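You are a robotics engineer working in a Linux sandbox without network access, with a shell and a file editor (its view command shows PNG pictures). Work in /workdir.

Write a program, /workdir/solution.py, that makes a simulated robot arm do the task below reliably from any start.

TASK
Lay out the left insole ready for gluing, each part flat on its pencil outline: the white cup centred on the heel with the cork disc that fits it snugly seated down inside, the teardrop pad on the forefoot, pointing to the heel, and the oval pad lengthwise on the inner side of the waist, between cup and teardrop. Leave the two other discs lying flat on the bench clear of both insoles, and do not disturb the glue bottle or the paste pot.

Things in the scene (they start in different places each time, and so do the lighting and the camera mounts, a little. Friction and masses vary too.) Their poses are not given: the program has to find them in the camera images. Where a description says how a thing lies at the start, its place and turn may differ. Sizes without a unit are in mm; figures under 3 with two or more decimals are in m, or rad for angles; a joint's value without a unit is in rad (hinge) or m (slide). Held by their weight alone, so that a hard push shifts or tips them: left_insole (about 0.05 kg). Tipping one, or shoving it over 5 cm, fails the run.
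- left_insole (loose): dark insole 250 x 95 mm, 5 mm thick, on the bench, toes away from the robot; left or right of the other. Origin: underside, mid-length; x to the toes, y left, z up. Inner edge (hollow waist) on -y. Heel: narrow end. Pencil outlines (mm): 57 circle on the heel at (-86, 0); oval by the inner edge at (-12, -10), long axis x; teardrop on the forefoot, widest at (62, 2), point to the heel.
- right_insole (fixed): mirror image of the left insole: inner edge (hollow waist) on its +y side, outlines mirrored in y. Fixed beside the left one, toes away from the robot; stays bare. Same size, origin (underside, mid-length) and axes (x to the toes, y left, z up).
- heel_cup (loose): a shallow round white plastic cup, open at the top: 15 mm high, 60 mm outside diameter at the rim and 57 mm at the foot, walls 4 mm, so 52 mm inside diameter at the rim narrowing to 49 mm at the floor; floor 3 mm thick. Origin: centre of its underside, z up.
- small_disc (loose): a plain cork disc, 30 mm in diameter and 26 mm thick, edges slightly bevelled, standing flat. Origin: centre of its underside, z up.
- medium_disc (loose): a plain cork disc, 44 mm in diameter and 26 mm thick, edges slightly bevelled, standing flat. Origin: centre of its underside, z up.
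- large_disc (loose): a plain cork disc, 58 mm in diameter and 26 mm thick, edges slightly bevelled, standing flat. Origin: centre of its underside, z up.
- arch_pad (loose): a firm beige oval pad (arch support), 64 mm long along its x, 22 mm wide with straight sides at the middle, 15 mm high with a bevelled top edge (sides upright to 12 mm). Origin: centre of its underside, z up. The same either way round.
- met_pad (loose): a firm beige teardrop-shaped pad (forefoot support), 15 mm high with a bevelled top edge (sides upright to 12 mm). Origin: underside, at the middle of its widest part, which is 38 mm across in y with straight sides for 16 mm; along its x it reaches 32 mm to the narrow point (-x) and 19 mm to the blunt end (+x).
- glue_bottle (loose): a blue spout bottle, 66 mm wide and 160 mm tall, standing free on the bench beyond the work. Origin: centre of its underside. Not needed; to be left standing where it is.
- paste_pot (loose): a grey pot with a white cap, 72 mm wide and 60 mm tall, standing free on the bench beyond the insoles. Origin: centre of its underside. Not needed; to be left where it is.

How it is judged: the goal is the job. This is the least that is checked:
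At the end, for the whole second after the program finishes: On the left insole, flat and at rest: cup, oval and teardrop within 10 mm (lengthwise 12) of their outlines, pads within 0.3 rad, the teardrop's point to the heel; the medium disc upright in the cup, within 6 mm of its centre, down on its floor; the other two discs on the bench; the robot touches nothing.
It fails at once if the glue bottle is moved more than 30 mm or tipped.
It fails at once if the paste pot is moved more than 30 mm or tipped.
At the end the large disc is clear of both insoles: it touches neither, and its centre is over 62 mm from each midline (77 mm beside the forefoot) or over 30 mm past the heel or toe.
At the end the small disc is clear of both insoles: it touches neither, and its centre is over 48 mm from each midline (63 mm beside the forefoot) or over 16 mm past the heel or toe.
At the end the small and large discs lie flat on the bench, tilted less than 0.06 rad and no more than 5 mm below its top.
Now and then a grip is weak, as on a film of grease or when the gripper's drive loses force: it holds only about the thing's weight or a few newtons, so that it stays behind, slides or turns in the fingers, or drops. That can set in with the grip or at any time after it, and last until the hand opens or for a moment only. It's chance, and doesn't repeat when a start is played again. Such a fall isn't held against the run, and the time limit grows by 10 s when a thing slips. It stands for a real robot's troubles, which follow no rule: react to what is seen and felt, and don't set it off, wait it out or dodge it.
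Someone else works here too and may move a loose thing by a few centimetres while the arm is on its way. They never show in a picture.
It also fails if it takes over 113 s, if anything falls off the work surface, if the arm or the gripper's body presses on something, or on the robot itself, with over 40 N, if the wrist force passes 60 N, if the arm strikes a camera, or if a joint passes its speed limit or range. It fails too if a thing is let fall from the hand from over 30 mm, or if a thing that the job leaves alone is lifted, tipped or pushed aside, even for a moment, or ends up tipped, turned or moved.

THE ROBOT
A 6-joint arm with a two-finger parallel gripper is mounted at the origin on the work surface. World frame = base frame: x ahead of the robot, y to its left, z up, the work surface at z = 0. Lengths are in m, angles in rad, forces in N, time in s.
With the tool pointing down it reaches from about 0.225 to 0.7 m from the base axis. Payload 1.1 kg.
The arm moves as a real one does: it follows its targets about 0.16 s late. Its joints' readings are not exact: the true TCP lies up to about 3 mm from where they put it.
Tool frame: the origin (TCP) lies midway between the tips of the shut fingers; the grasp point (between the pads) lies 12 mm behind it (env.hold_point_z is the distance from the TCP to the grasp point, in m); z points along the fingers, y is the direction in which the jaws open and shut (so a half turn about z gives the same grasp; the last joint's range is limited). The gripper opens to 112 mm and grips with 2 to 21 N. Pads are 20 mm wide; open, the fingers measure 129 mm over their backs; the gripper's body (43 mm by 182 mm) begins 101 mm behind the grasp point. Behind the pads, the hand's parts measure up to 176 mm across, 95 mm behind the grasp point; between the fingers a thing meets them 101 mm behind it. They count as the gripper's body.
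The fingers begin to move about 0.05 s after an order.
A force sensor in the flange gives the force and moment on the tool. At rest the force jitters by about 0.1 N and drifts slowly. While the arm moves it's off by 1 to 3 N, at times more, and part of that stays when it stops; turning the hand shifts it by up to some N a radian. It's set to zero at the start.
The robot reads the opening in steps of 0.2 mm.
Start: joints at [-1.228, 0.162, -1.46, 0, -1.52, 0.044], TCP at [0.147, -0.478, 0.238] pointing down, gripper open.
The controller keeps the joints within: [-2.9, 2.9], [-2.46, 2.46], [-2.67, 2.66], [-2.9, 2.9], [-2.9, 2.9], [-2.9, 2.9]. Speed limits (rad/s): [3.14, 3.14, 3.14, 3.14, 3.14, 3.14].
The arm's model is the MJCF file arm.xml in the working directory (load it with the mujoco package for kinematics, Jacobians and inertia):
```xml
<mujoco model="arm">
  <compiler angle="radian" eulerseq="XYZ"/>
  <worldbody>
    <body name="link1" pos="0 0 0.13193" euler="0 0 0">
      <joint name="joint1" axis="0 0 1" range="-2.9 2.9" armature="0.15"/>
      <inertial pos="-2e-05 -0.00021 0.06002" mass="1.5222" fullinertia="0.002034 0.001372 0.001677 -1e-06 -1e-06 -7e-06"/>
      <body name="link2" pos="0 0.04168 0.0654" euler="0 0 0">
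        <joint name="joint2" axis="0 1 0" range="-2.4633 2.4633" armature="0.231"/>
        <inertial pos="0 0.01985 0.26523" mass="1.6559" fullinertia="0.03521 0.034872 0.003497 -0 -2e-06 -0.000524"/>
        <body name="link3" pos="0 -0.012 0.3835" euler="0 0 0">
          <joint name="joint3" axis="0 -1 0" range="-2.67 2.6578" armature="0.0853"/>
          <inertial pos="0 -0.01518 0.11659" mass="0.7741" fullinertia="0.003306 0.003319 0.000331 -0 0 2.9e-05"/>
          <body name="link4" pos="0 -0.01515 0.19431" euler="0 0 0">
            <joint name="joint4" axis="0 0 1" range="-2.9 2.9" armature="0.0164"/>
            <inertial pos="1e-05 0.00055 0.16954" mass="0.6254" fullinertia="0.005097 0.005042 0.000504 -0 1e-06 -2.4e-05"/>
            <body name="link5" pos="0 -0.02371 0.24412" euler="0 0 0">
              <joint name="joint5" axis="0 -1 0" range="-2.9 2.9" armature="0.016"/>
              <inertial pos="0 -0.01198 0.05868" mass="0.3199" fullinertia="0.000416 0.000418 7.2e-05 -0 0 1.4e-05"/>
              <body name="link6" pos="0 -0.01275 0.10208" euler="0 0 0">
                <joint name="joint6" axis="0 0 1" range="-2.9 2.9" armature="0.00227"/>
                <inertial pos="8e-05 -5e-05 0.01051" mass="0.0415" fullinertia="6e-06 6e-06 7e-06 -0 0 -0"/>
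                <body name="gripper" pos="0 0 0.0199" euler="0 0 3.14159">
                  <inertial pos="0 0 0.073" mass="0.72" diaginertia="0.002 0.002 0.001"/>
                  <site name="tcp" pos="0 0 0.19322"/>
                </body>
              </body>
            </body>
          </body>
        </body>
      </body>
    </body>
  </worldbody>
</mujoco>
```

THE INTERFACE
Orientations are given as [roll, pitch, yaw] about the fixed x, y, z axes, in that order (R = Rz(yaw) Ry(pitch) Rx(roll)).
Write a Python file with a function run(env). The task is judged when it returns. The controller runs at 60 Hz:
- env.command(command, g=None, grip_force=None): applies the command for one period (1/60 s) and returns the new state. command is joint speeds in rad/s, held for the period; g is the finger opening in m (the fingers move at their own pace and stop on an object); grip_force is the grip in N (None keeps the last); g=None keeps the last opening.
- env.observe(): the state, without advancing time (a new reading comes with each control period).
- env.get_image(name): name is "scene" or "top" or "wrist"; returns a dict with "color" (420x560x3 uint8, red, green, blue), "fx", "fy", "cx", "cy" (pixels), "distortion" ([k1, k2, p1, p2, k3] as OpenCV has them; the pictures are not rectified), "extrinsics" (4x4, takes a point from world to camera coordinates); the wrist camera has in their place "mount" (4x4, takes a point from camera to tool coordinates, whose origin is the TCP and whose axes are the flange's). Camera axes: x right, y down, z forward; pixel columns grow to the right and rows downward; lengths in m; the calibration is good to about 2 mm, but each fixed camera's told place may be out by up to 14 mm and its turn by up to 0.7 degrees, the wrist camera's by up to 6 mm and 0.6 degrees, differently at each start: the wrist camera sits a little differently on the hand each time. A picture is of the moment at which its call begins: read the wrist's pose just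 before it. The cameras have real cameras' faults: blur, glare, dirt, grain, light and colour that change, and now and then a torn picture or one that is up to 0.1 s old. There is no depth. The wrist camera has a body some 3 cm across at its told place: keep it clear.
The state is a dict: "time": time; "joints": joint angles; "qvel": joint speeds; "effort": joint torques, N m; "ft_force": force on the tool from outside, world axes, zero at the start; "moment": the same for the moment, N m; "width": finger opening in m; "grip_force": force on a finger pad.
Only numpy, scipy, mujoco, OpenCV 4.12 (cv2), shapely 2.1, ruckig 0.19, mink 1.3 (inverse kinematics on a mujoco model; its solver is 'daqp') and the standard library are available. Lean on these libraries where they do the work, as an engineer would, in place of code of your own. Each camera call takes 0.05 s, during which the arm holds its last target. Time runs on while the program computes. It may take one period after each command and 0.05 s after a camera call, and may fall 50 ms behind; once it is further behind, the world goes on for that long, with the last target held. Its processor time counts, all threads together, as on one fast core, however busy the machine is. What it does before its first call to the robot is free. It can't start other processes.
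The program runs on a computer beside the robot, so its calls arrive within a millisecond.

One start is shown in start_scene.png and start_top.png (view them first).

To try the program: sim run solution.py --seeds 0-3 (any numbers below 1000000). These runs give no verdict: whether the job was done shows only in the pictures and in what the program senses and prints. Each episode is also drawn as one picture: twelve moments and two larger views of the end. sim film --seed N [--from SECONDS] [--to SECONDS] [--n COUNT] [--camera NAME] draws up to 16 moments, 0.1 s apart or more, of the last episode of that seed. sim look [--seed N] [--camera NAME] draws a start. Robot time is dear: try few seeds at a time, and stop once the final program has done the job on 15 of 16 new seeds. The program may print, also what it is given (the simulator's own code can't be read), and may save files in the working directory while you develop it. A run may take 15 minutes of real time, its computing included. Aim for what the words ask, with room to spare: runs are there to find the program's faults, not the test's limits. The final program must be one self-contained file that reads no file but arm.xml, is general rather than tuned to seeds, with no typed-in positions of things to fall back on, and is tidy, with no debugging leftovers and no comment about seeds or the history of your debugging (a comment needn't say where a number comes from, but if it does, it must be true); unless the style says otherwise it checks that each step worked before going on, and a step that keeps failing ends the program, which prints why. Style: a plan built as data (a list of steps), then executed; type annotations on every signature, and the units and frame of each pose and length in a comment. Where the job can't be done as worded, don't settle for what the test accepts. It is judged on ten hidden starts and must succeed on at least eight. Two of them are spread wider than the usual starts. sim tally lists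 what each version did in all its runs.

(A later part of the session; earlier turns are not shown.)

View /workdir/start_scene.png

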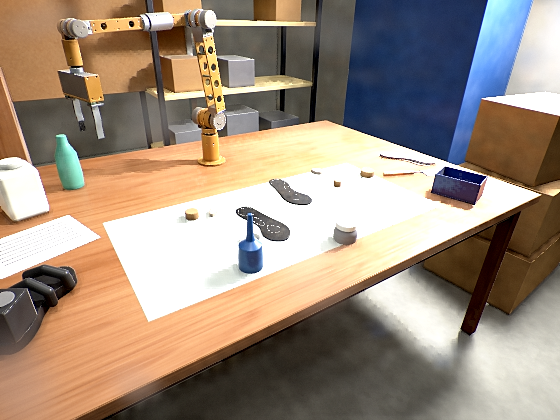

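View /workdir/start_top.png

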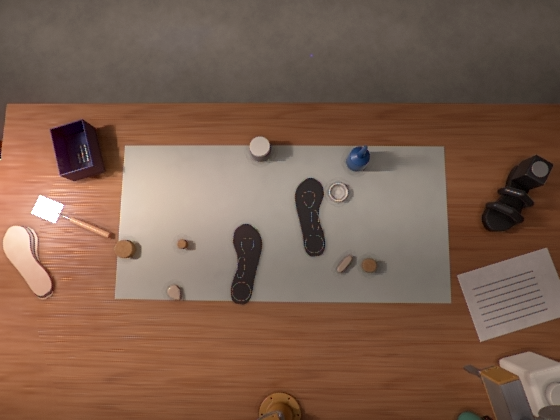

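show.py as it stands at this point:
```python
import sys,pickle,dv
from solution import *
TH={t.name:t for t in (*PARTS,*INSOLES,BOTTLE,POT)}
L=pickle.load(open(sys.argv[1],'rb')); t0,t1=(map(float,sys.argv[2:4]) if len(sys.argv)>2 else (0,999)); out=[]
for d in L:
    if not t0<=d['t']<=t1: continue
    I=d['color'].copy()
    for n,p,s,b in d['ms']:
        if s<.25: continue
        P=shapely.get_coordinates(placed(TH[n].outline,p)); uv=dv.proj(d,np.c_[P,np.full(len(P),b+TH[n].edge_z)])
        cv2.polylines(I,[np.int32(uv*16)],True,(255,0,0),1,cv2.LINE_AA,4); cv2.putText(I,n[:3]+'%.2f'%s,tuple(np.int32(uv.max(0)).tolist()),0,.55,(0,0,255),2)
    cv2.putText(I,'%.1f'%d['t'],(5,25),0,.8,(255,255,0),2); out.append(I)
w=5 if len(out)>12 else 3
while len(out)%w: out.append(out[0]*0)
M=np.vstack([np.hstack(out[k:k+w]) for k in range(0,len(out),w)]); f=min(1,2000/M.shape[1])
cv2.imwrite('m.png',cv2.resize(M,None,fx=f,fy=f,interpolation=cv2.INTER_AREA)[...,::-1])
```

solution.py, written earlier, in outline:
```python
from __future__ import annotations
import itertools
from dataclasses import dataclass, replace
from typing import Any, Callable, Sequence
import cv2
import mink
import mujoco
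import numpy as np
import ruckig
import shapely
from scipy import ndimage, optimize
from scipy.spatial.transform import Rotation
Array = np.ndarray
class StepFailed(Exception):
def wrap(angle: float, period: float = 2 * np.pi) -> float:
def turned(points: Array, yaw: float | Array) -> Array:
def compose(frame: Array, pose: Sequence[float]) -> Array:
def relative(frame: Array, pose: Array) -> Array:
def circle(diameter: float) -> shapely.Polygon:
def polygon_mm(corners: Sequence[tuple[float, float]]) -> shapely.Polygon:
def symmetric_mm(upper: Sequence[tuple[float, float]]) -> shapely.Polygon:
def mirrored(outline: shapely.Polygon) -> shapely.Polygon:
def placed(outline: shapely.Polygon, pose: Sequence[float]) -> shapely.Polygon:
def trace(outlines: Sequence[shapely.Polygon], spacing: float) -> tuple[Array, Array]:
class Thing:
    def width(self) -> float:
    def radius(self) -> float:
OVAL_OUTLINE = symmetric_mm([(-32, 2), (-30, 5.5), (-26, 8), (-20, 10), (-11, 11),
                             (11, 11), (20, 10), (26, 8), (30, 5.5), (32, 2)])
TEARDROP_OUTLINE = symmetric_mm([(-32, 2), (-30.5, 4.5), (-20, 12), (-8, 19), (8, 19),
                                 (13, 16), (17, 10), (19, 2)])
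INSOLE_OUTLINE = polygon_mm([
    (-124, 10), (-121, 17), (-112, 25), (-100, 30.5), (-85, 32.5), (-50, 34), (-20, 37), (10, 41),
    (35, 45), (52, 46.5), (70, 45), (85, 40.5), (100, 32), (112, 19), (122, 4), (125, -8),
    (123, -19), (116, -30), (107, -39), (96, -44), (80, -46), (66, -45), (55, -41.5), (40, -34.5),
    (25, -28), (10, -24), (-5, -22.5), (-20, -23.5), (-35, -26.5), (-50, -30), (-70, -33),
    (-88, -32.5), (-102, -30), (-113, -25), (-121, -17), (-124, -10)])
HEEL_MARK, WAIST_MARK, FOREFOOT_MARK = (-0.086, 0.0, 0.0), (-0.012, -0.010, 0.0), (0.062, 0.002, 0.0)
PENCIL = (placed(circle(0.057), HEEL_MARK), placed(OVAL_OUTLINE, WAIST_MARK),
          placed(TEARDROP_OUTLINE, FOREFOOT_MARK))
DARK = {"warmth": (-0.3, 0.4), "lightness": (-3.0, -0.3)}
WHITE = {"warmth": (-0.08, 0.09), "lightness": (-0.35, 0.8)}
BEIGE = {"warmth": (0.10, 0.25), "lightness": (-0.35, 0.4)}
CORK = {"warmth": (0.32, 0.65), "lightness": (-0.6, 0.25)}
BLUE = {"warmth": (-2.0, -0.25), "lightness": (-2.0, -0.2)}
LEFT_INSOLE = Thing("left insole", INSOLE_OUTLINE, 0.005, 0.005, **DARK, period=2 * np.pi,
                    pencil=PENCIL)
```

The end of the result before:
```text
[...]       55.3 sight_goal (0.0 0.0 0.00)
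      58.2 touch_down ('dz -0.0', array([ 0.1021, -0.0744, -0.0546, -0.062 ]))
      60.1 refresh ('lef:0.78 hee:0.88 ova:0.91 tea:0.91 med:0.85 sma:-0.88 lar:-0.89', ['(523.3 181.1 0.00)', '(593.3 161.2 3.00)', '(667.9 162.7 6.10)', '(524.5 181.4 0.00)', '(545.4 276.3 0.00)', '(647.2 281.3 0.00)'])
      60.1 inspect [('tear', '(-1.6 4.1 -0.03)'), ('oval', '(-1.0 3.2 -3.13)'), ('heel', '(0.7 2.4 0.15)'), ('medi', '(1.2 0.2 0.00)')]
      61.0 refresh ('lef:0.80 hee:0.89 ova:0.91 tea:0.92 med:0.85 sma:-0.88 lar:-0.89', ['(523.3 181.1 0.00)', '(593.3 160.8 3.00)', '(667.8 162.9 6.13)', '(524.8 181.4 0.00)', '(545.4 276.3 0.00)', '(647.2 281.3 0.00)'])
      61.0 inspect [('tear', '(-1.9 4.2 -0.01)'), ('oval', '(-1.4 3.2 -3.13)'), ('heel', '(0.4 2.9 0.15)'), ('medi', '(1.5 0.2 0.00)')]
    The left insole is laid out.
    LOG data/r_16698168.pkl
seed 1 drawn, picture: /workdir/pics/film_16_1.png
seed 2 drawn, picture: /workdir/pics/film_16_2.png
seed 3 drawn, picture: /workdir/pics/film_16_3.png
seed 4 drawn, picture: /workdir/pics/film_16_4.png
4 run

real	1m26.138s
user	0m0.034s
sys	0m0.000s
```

```bash
cd /workdir; python show.py data/r_16653648.pkl 0 18; python -c "
import pickle
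for d in pickle.load(open('data/r_16653648.pkl','rb'))[4:9]: print(d['t'],d['ms'])"
```

View /workdir/m.png

View /workdir/pics/film_16_2.png

```text
9.7167 [('left insole', array([ 0.45149426, -0.10125574,  0.16602858]), 0.9062016801586855, 0.0), ('right insole', array([ 0.60636926,  0.06236926, -0.43397142]), 0.8784279946424989, 0.0), ('glue bottle', array([ 0.728375, -0.263625,  0.      ]), 0.802149560594375, 0.0), ('paste pot', array([0.812875, 0.0195  , 0.      ]), 0.693226561705087, 0.0)]
12.525 [('right insole', array([ 0.61211352,  0.04611352, -0.41002042]), 0.834478632394822, 0.0)]
14.2583 [('right insole', array([ 0.58261352,  0.06661352, -0.46598775]), 0.38645272501786404, 0.0)]
15.925 [('right insole', array([ 0.61211352,  0.04611352, -0.41002042]), 0.8333134447471732, 0.0)]
17.65 [('right insole', array([ 0.58361352,  0.06611352, -0.46598775]), 0.38711105912023347, 0.0)]
```

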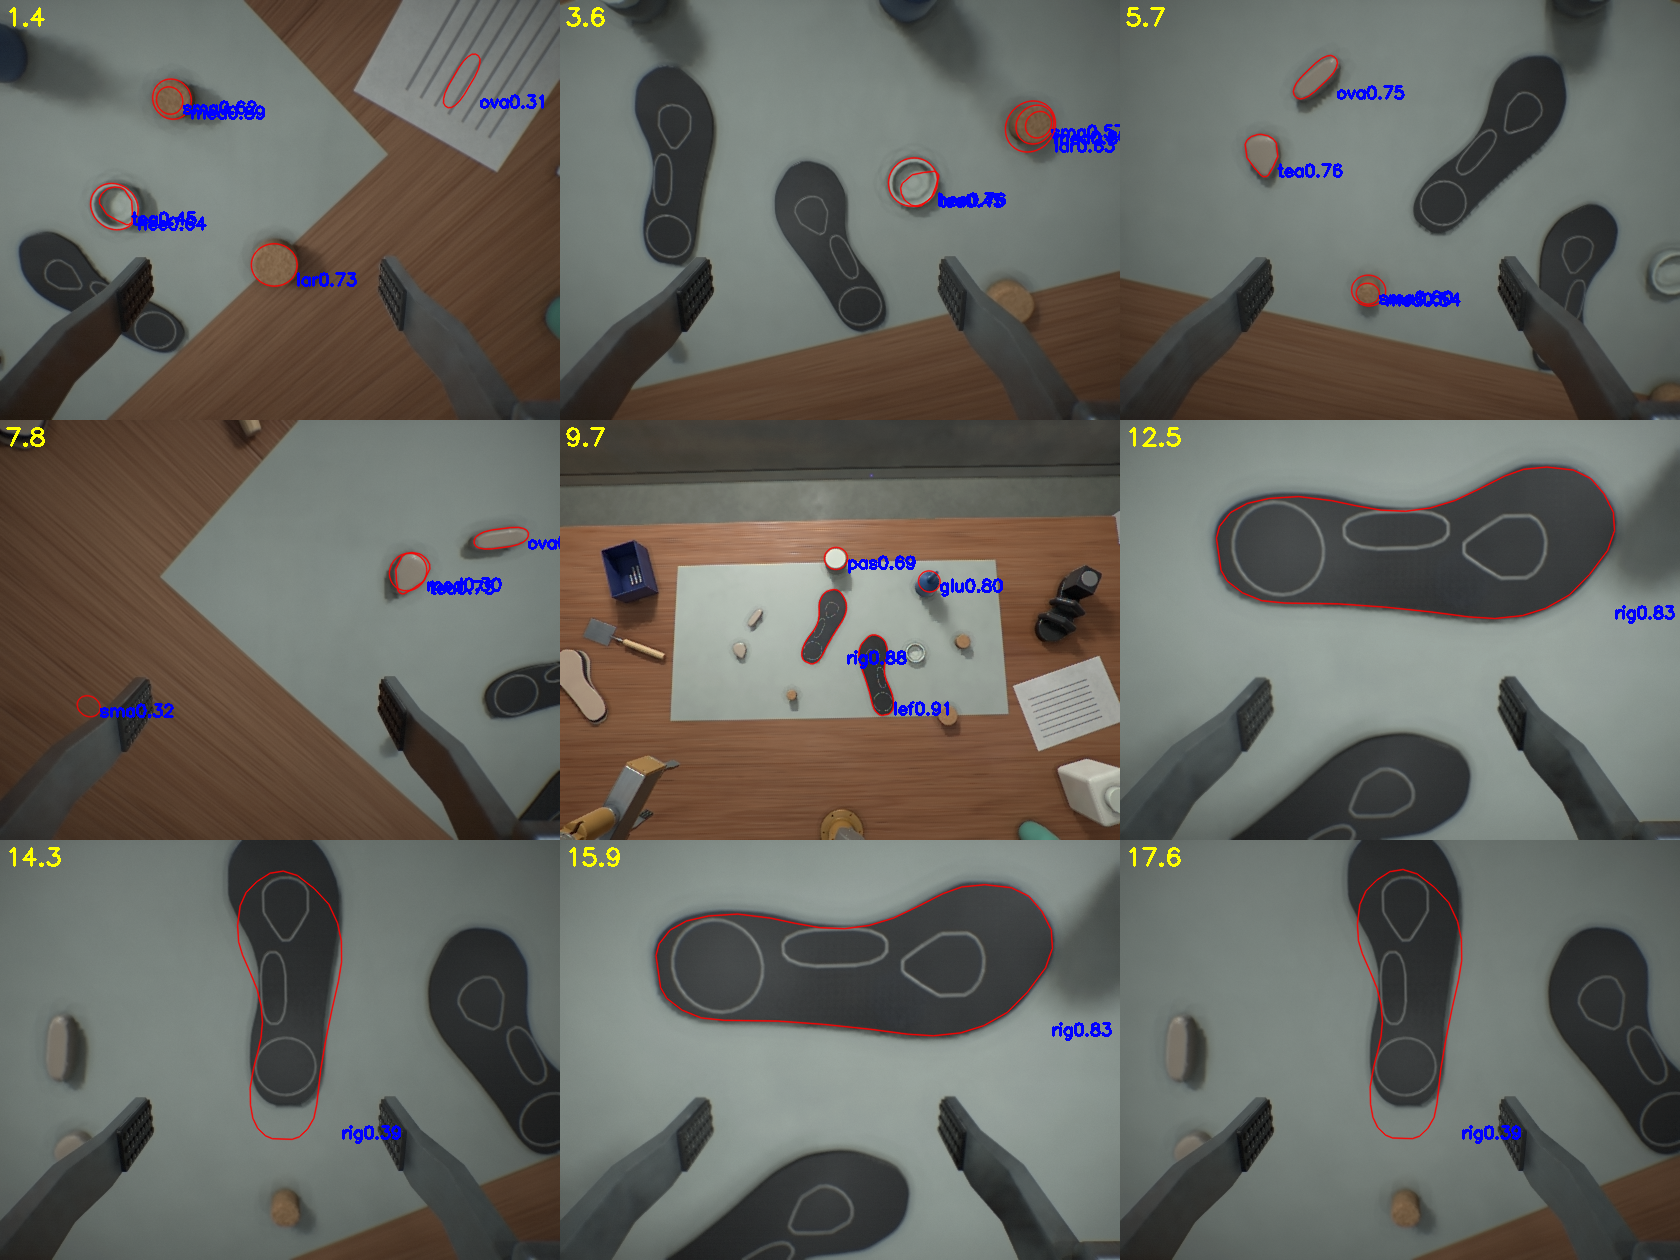

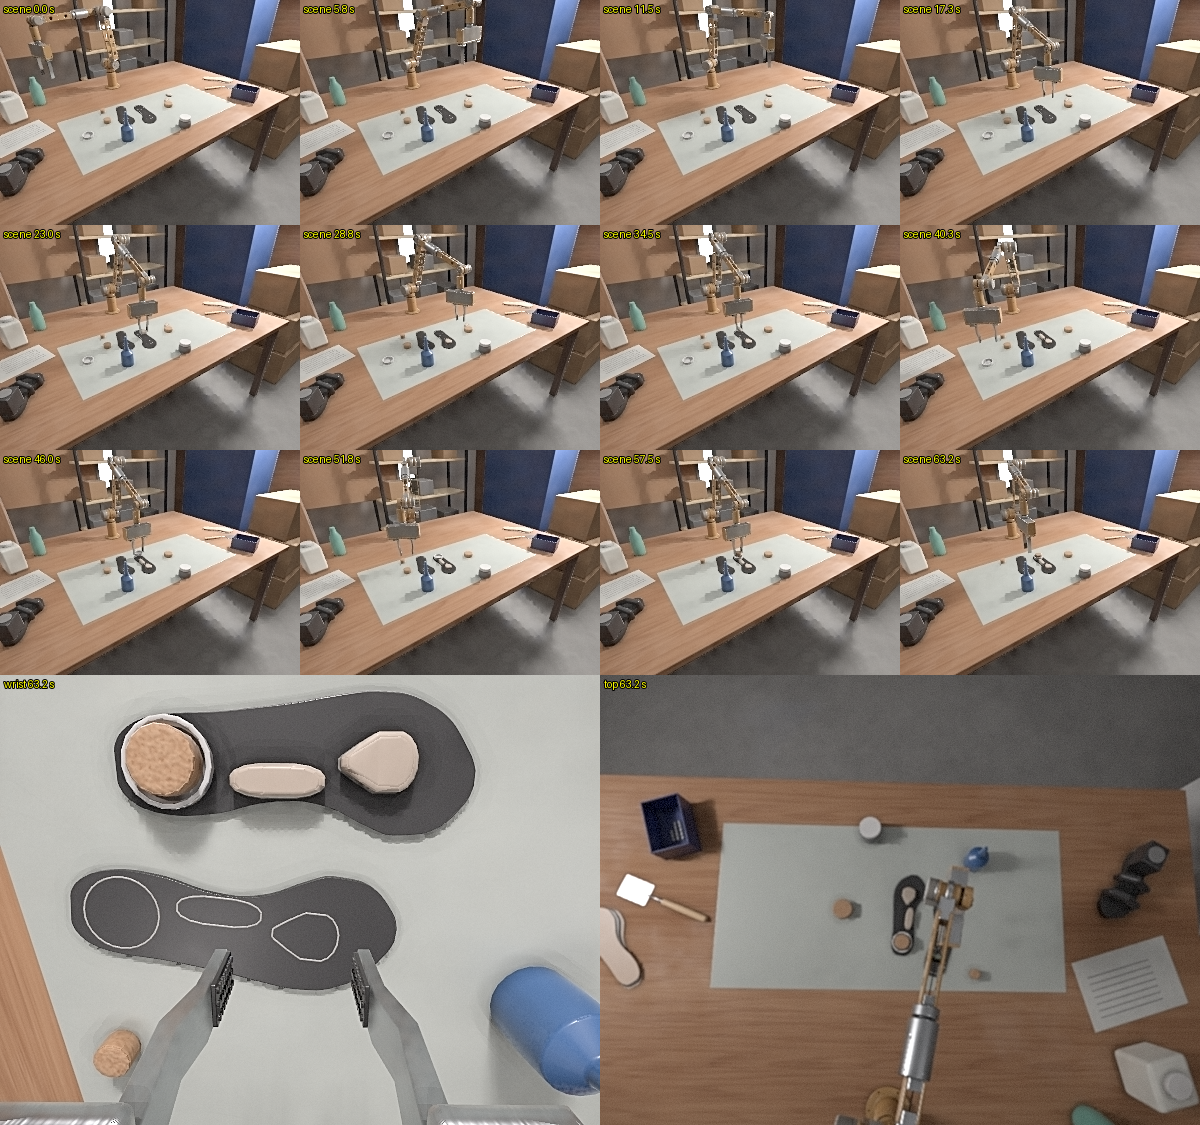

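```bash
cd /workdir; cat > t6.py <<'E'
from solution import *
import pickle,glob,dv
ims=[];E=[]
for f in sorted(glob.glob('data/r_*.pkl')):
  for d in pickle.load(open(f,'rb'))[:8]:
    for n,p,s,b in d['ms']:
      if n==RIGHT_INSOLE.name and 'mount' in d and s>.7:
        v=View(d,np.linalg.inv(d['extrinsics']))
        q,sh=Search(v,RIGHT_INSOLE,p[:2],0,0,.0008).fit_pencil(RIGHT_INSOLE.pencil,p)
        m=Search(v,RIGHT_INSOLE,p[:2],.06,0,.002).matches(p[2]+np.linspace(-.48,.48,25),2)[0]
        E.append(relative(q,m.pose)*[1e3,1e3,100]);print(np.round(E[-1],1),round(m.score,2),round(sh,2))
        I=dv.rect(d,q,.005,.14,.06,.0002)[::-1].astype(float); ims.append(I/np.percentile(I,85)*200)
I=np.clip(np.percentile(ims,75,axis=0),0,255).astype('u1'); 
g=I.mean(2); thr=(np.median(g[250:350,200:330])+np.median(g[:20]))/2
c=max(cv2.findContours((g<thr).astype('u1'),0,1)[0],key=len)[:,0]*.2; P=shapely.Polygon(np.c_[c[:,0]-140,60-c[:,1]]).buffer(4).buffer(-4).simplify(.45)
print([tuple(x) for x in (np.round(shapely.get_coordinates(P)*2)/2).tolist()])
I=dv.grid(I,.0002,.14,.06); P=shapely.get_coordinates(INSOLE_OUTLINE); cv2.polylines(I,[np.int32(np.c_[P[:,0]+.14,.06-P[:,1]]/.0002)],True,(0,0,255),1)
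cv2.imwrite('m.png',I[...,::-1])
E
python t6.py
```

View /workdir/m.png

```text
[-0.5 -1.9 -0.3] 0.82 0.96
[-0.7 -1.  -0.6] 0.83 0.96
[-0.1 -1.4 -1. ] 0.84 0.96
[-0.5 -1.9 -0.4] 0.82 0.96
[-0.7 -1.  -0.8] 0.83 0.96
[ 0.1 -0.9 -1. ] 0.84 0.96
[-1.  -1.1 -0.1] 0.83 0.97
[-1.  -1.1 -0.1] 0.83 0.97
[-1.3 -1.9  0. ] 0.86 0.93
[-2.8 -1.6 -0.3] 0.73 0.96
[-0.5 -1.  -0.4] 0.86 0.87
[-0.7 -3.3 -2. ] 0.77 0.96
[-1.7 -1.8 -0.7] 0.81 0.95
[ 0.1 -1.3 -1. ] 0.83 0.96
[-0.3 -1.4 -0.4] 0.81 0.96
[-0.2 -1.1 -1. ] 0.82 0.96
[-0.6 -1.2 -1.4] 0.83 0.96
[(-125.0, -9.5), (-125.0, 11.0), (-123.0, 17.5), (-119.0, 23.5), (-114.0, 28.5), (-108.0, 32.5), (-102.0, 35.0), (-92.0, 37.0), (-83.0, 38.0), (-43.5, 39.5), (-24.5, 42.0), (-3.0, 44.5), (33.5, 50.5), (46.5, 52.0), (62.0, 52.0), (75.0, 50.0), (89.0, 44.5), (97.0, 39.5), (107.0, 31.0), (115.0, 20.5), (118.5, 15.5), (120.5, 13.5), (124.0, 6.0), (126.0, -1.5), (125.5, -12.5), (124.0, -19.0), (120.0, -25.0), (111.5, -34.5), (99.0, -43.0), (93.0, -45.0), (80.5, -46.5), (69.5, -46.5), (63.5, -45.0), (52.5, -40.5), (26.0, -27.0), (13.5, -23.5), (1.0, -22.0), (11.0, -20.0), (15.0, -18.0), (18.5, -16.0), (20.5, -12.5), (21.0, -7.5), (18.5, -4.0), (12.0, -0.5), (7.5, 1.0), (0.0, 2.0), (-23.5, 2.0), (-33.0, 0.5), (-40.5, -2.0), (-44.0, -5.5), (-45.0, -7.5), (-44.5, -13.0), (-41.5, -17.0), (-33.5, -20.5), (-13.0, -22.5), (-30.5, -25.0), (-51.5, -30.5), (-70.0, -33.0), (-86.5, -33.0), (-98.5, -31.5), (-105.5, -29.5), (-113.0, -26.0), (-120.5, -19.0), (-124.0, -13.5), (-125.0, -9.5)]
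```

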